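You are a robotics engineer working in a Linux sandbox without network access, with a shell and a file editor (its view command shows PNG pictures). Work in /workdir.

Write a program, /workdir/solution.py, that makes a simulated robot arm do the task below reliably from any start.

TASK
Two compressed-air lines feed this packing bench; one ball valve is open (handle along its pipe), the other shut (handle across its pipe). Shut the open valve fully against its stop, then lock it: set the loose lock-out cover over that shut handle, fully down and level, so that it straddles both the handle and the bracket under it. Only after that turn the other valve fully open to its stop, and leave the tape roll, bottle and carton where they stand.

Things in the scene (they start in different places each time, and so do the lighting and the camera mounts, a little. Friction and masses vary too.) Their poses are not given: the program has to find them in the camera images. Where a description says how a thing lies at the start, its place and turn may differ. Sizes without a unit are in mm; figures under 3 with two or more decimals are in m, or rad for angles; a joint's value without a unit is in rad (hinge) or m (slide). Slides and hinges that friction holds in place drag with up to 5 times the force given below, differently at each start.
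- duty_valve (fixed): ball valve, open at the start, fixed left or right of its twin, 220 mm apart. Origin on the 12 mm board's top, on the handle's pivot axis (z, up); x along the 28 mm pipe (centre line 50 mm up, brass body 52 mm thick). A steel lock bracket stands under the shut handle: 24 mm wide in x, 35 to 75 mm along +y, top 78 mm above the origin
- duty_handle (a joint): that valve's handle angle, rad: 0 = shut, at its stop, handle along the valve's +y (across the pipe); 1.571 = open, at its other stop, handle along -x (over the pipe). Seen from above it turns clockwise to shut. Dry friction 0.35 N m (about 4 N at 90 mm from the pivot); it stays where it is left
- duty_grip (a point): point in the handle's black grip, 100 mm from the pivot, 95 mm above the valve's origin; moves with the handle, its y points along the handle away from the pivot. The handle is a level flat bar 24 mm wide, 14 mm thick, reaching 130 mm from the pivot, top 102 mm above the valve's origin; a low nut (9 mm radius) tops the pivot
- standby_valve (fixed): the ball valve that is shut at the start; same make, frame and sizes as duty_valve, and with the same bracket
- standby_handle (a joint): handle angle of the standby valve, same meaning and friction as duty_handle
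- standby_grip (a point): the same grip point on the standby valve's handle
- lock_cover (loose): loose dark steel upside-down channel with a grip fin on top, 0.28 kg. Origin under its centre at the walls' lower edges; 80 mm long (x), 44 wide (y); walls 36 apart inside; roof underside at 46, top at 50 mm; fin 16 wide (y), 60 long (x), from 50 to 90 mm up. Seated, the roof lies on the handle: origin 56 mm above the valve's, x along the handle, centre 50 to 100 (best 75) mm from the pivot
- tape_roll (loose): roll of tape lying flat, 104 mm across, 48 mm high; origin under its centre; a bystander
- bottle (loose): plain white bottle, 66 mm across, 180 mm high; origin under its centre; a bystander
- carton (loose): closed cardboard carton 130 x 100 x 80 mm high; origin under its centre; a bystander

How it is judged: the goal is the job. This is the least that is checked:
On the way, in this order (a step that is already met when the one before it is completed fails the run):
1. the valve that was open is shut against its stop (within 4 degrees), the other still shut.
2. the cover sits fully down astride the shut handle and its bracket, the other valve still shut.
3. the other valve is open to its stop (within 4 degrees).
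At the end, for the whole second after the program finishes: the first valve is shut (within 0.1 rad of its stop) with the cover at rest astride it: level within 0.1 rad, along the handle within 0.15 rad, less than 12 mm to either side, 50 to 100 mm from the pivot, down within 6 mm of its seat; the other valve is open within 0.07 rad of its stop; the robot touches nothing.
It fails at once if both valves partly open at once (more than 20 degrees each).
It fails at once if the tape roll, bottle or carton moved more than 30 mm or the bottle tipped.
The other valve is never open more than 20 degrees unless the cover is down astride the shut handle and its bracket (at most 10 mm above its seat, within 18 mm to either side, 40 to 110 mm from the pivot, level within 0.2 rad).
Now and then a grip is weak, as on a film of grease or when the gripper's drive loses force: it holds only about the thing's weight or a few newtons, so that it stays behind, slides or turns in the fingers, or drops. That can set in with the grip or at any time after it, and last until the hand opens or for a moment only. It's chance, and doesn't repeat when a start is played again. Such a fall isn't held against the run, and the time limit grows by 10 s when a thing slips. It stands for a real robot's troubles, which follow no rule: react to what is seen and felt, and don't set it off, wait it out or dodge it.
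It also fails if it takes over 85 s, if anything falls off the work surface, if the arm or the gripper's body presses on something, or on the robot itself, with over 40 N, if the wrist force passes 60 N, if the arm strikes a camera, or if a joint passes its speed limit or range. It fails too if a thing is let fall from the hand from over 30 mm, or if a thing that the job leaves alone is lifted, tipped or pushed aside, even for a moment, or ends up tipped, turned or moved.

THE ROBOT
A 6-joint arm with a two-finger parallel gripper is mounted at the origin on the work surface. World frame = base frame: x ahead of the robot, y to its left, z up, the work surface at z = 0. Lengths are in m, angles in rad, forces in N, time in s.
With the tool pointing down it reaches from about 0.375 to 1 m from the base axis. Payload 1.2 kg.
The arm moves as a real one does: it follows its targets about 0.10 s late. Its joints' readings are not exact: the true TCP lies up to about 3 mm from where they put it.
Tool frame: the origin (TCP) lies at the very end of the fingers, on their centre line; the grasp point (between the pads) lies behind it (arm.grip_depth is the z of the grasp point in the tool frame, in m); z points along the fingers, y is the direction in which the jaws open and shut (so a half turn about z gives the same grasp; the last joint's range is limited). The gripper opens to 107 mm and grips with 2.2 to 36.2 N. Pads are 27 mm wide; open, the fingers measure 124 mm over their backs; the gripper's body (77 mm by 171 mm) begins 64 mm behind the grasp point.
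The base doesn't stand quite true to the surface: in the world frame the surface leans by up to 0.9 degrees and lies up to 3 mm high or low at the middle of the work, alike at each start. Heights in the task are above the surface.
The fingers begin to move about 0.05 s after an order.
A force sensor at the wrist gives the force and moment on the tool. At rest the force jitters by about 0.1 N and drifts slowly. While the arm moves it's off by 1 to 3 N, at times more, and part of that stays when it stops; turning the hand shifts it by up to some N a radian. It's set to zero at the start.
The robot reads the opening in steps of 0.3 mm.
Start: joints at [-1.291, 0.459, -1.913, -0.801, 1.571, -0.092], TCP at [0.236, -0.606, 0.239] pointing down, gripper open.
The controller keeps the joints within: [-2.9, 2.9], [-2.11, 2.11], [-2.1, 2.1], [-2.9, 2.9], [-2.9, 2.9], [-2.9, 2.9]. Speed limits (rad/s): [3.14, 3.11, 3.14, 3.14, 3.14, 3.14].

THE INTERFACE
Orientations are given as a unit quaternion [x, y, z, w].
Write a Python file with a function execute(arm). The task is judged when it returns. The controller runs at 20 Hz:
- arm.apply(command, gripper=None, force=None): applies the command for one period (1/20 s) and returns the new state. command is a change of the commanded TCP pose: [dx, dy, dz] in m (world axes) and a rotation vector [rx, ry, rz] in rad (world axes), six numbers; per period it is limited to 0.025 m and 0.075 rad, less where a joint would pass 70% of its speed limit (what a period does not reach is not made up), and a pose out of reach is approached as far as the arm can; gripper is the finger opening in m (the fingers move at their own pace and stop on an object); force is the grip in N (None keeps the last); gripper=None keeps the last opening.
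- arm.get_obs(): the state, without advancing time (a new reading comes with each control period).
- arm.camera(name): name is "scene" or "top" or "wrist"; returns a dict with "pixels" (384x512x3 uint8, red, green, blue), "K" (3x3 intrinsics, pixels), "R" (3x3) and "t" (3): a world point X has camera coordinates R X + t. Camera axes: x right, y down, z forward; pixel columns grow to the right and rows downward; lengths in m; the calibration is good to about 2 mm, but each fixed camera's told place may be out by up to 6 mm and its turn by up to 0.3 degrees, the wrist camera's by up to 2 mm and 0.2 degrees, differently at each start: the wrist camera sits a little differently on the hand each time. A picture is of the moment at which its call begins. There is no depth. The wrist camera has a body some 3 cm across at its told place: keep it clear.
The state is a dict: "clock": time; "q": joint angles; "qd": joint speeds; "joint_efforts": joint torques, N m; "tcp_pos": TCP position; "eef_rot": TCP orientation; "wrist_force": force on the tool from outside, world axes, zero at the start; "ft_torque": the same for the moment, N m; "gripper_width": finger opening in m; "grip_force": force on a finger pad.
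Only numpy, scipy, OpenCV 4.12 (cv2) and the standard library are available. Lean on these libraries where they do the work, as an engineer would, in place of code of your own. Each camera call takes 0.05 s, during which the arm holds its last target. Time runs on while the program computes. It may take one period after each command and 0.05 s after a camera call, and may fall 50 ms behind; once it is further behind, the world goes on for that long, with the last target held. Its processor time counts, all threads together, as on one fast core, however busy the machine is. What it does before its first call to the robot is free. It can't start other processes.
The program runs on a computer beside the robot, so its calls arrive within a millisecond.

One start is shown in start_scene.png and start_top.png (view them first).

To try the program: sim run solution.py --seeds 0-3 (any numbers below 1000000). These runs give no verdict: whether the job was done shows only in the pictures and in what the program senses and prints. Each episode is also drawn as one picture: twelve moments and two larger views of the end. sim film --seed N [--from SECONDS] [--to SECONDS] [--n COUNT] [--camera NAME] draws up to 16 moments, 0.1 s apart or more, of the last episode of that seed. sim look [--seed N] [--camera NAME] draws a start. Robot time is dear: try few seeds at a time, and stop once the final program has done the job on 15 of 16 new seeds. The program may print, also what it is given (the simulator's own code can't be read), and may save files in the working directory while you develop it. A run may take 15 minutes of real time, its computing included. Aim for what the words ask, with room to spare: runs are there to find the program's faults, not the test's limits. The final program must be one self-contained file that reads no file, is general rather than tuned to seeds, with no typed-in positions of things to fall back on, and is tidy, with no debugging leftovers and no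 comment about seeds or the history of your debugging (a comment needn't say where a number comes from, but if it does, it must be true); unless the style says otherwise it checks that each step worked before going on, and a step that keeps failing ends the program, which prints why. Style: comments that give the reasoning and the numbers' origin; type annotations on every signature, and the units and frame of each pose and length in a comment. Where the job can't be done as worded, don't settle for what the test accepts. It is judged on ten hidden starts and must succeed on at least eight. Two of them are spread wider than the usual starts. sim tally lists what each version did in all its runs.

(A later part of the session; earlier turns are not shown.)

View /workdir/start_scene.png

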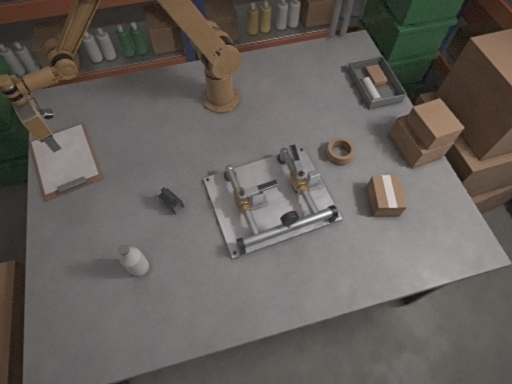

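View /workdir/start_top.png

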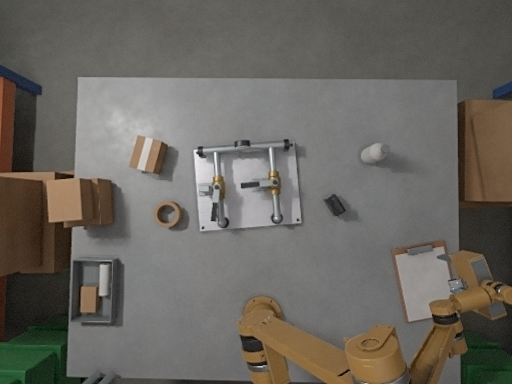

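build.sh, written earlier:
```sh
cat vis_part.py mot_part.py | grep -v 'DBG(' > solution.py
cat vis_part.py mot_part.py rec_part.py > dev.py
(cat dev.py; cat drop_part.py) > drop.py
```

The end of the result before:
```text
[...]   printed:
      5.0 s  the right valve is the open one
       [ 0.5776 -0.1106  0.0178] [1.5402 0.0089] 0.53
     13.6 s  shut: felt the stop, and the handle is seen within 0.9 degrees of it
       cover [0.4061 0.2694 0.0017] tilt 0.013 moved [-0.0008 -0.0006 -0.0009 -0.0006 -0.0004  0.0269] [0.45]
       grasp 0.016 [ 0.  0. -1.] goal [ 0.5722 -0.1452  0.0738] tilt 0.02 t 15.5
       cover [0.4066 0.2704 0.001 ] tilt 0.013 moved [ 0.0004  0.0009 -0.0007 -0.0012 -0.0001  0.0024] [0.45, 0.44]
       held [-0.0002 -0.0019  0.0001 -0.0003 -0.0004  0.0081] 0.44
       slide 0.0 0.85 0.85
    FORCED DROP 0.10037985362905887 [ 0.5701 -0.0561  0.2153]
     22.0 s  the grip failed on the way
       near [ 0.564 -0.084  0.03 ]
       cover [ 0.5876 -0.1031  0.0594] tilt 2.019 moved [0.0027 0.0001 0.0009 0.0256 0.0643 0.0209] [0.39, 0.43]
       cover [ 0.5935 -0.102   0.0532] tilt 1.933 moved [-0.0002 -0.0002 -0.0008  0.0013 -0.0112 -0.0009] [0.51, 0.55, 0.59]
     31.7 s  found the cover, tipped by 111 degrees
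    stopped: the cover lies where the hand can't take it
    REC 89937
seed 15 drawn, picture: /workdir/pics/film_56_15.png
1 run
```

```bash
cd /workdir && sh build.sh && wc -l solution.py && md5sum solution.py && sim run solution.py --seeds 100-103
```

```text
1533 solution.py
01cc28fcbd7d60a0aa05a21b9863d617  solution.py
seed 100: ran (38.2 s, 2.1 s of it while the program computed)
  peaks (forces smoothed over 0.04 s; joint_speed as a share of its limit): {'wrist_N': 18.88, 'joint_speed': 0.46}
  printed:
      5.6 s  the right valve is the open one
     14.0 s  shut: felt the stop, and the handle is seen within 0.0 degrees of it
     28.1 s  locked: the cover is seen down astride the handle
     36.9 s  open: felt the stop, and the handle is seen within 0.1 degrees of it
seed 101: ran (44.38 s, 1.73 s of it while the program computed)
  peaks (forces smoothed over 0.04 s; joint_speed as a share of its limit): {'wrist_N': 19.06, 'joint_speed': 0.48}
  printed:
      5.3 s  the left valve is the open one
     13.6 s  shut: felt the stop, and the handle is seen within 0.4 degrees of it
     19.3 s  the grip failed while lifting
     34.6 s  locked: the cover is seen down astride the handle
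     43.0 s  open: felt the stop, and the handle is seen within 0.6 degrees of it
seed 102: ran (47.05 s, 2.5 s of it while the program computed)
  peaks (forces smoothed over 0.04 s; joint_speed as a share of its limit): {'wrist_N': 21.0, 'joint_speed': 0.5}
  printed:
      5.9 s  the left valve is the open one
     15.0 s  shut: felt the stop, and the handle is seen within 0.5 degrees of it
     20.7 s  the grip failed while lifting
     36.9 s  locked: the cover is seen down astride the handle
     45.7 s  open: felt the stop, and the handle is seen within 0.0 degrees of it
seed 103: ran (39.33 s, 1.38 s of it while the program computed)
  peaks (forces smoothed over 0.04 s; joint_speed as a share of its limit): {'wrist_N': 17.55, 'joint_speed': 0.39}
  printed:
      5.1 s  the right valve is the open one
     13.9 s  shut: felt the stop, and the handle is seen within 0.1 degrees of it
     29.8 s  locked: the cover is seen down astride the handle
     38.0 s  open: felt the stop, and the handle is seen within 0.3 degrees of it
seed 100 drawn, picture: /workdir/pics/film_60_100.png
seed 101 drawn, picture: /workdir/pics/film_60_101.png
seed 102 drawn, picture: /workdir/pics/film_60_102.png
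seed 103 drawn, picture: /workdir/pics/film_60_103.png
4 run
```

View /workdir/pics/film_60_100.png

View /workdir/pics/film_60_101.png

View /workdir/pics/film_60_102.png

View /workdir/pics/film_60_103.png

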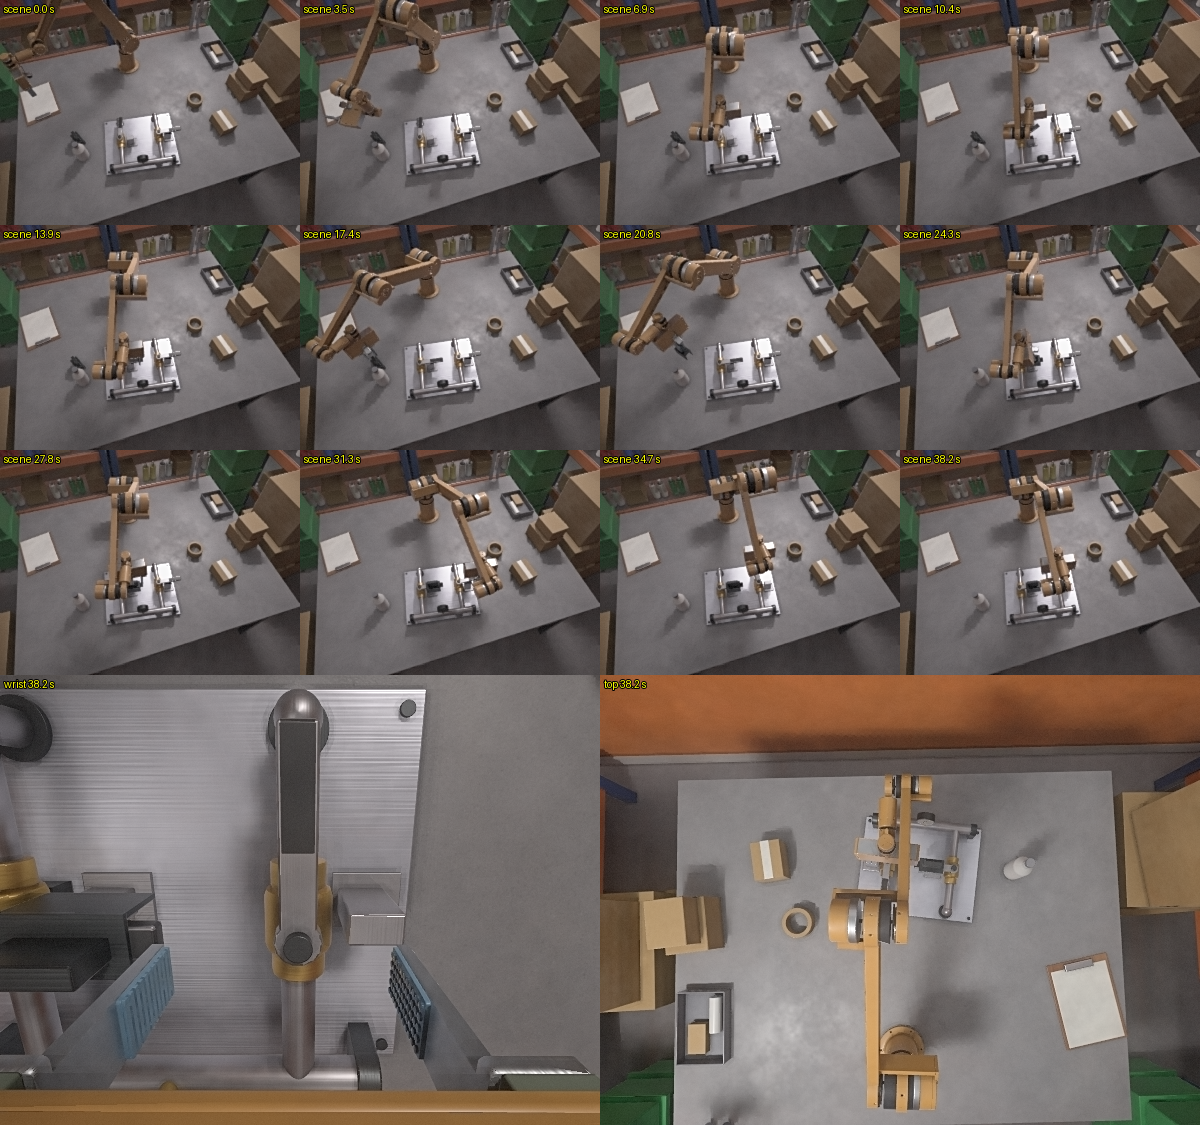

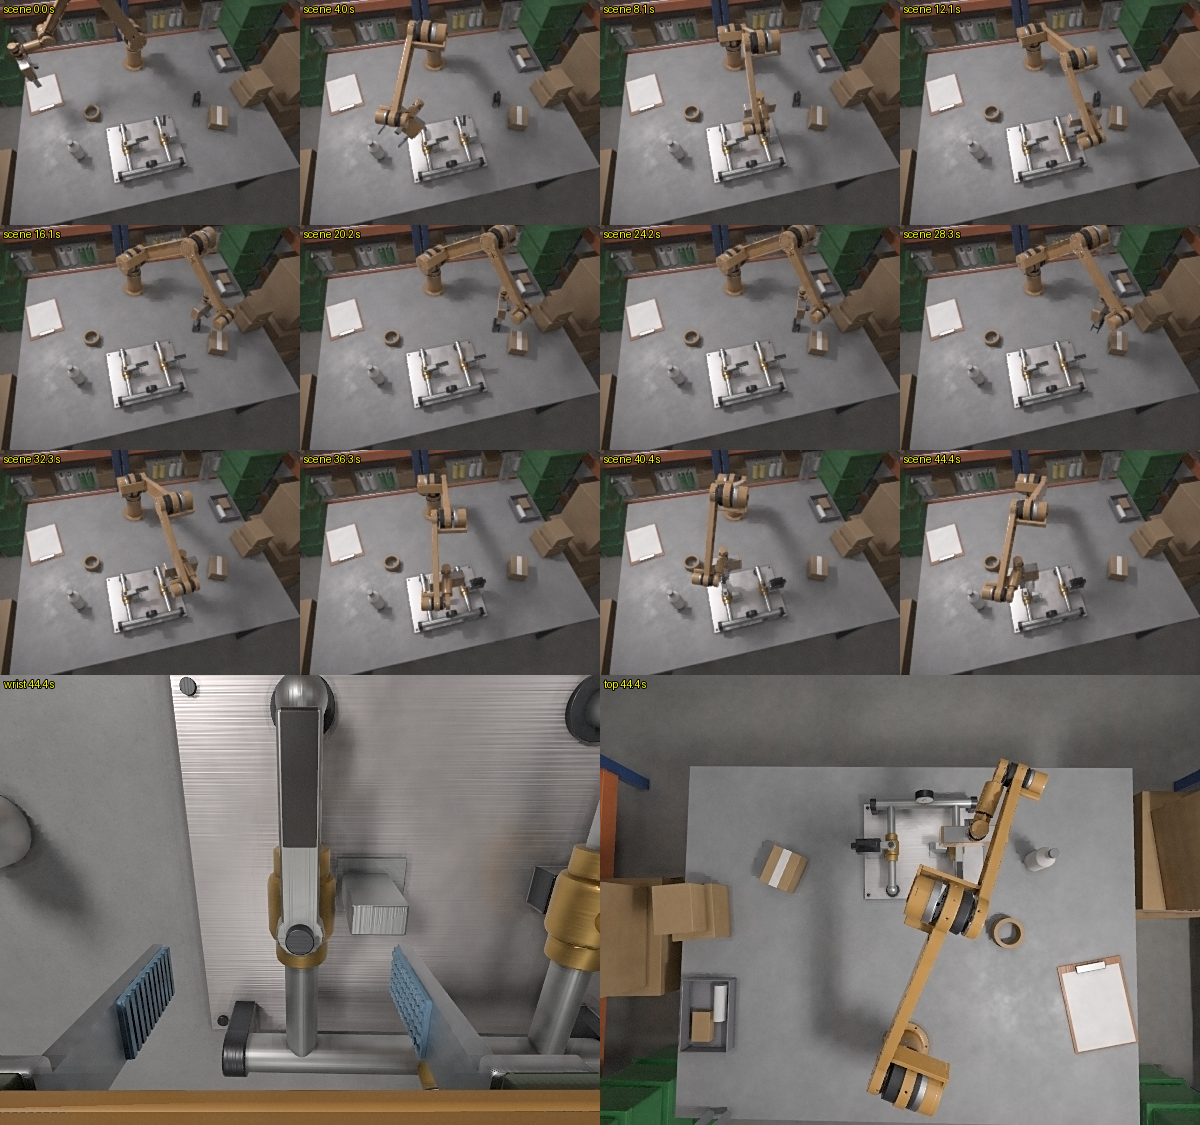

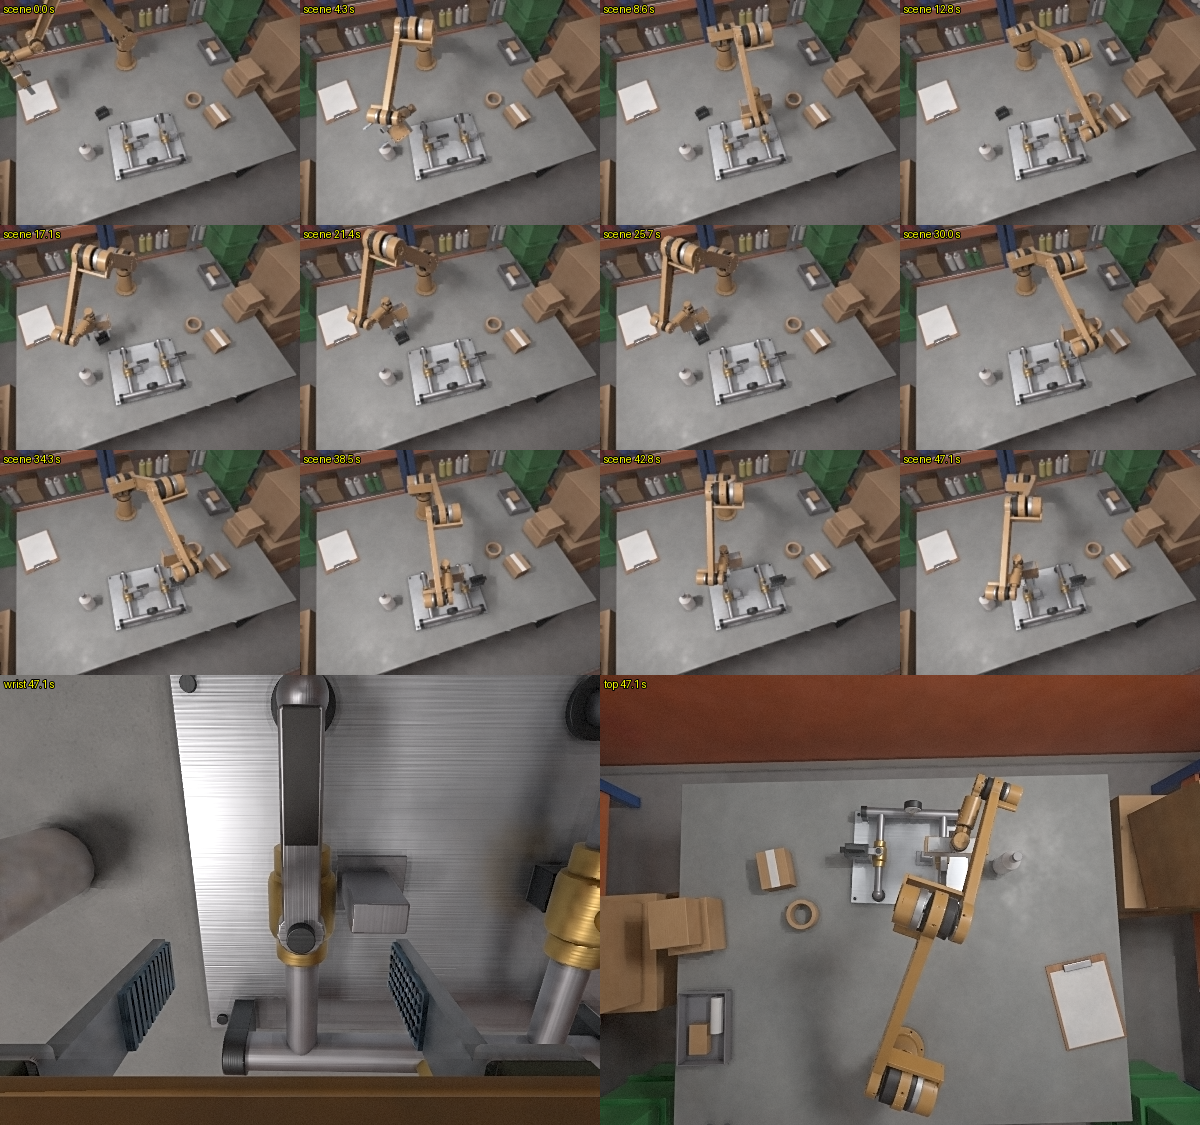

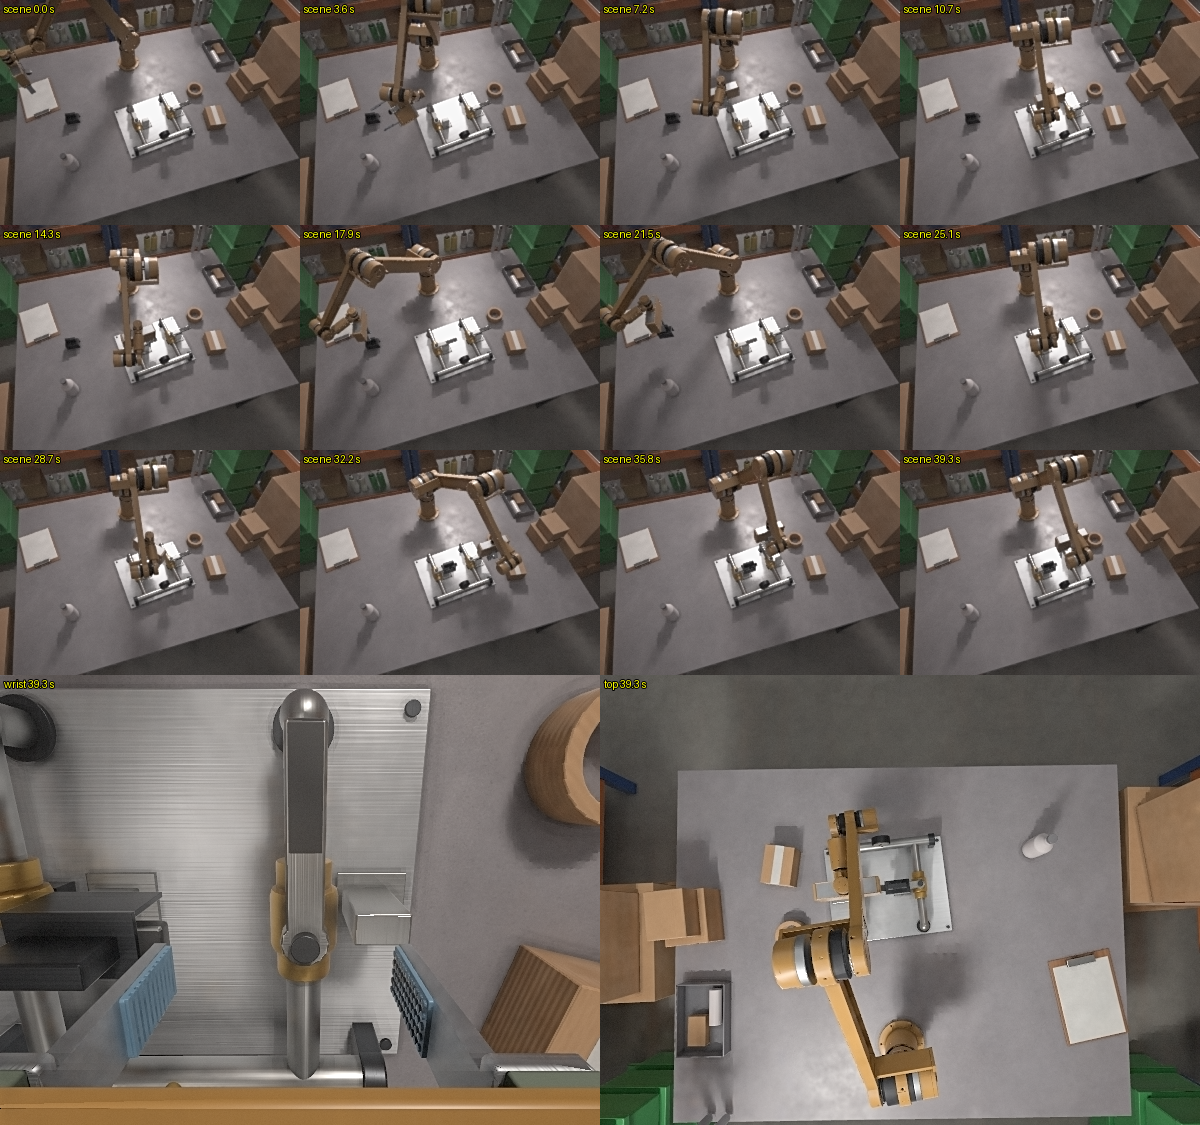

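```bash
cd /workdir && sim run solution.py --seeds 104-107
```

```text
seed 104: ran (39.78 s, 1.78 s of it while the program computed)
  peaks (forces smoothed over 0.04 s; joint_speed as a share of its limit): {'wrist_N': 16.18, 'joint_speed': 0.38}
  printed:
      5.3 s  the right valve is the open one
     13.8 s  shut: felt the stop, and the handle is seen within 0.4 degrees of it
     29.9 s  locked: the cover is seen down astride the handle
     38.4 s  open: felt the stop, and the handle is seen within 0.0 degrees of it
seed 105: ran (42.2 s, 2.5 s of it while the program computed)
  peaks (forces smoothed over 0.04 s; joint_speed as a share of its limit): {'wrist_N': 21.35, 'joint_speed': 0.41}
  printed:
      6.4 s  the left valve is the open one
     15.2 s  shut: felt the stop, and the handle is seen within 0.2 degrees of it
     32.4 s  locked: the cover is seen down astride the handle
     40.9 s  open: felt the stop, and the handle is seen within 0.3 degrees of it
seed 106: ran (38.1 s, 2.1 s of it while the program computed)
  peaks (forces smoothed over 0.04 s; joint_speed as a share of its limit): {'wrist_N': 17.84, 'joint_speed': 0.42}
  printed:
      6.1 s  the right valve is the open one
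     14.4 s  shut: felt the stop, and the handle is seen within 0.3 degrees of it
     28.2 s  locked: the cover is seen down astride the handle
     36.8 s  open: felt the stop, and the handle is seen within 0.2 degrees of it
seed 107: ran (36.93 s, 1.27 s of it while the program computed)
  peaks (forces smoothed over 0.04 s; joint_speed as a share of its limit): {'wrist_N': 19.88, 'joint_speed': 0.42}
  printed:
      5.3 s  the left valve is the open one
     14.0 s  shut: felt the stop, and the handle is seen within 0.5 degrees of it
     27.2 s  locked: the cover is seen down astride the handle
     35.6 s  open: felt the stop, and the handle is seen within 0.1 degrees of it
seed 104 drawn, picture: /workdir/pics/film_64_104.png
seed 105 drawn, picture: /workdir/pics/film_64_105.png
seed 106 drawn, picture: /workdir/pics/film_64_106.png
seed 107 drawn, picture: /workdir/pics/film_64_107.png
4 run
```

View /workdir/pics/film_64_104.png

View /workdir/pics/film_64_105.png

View /workdir/pics/film_64_106.png

View /workdir/pics/film_64_107.png

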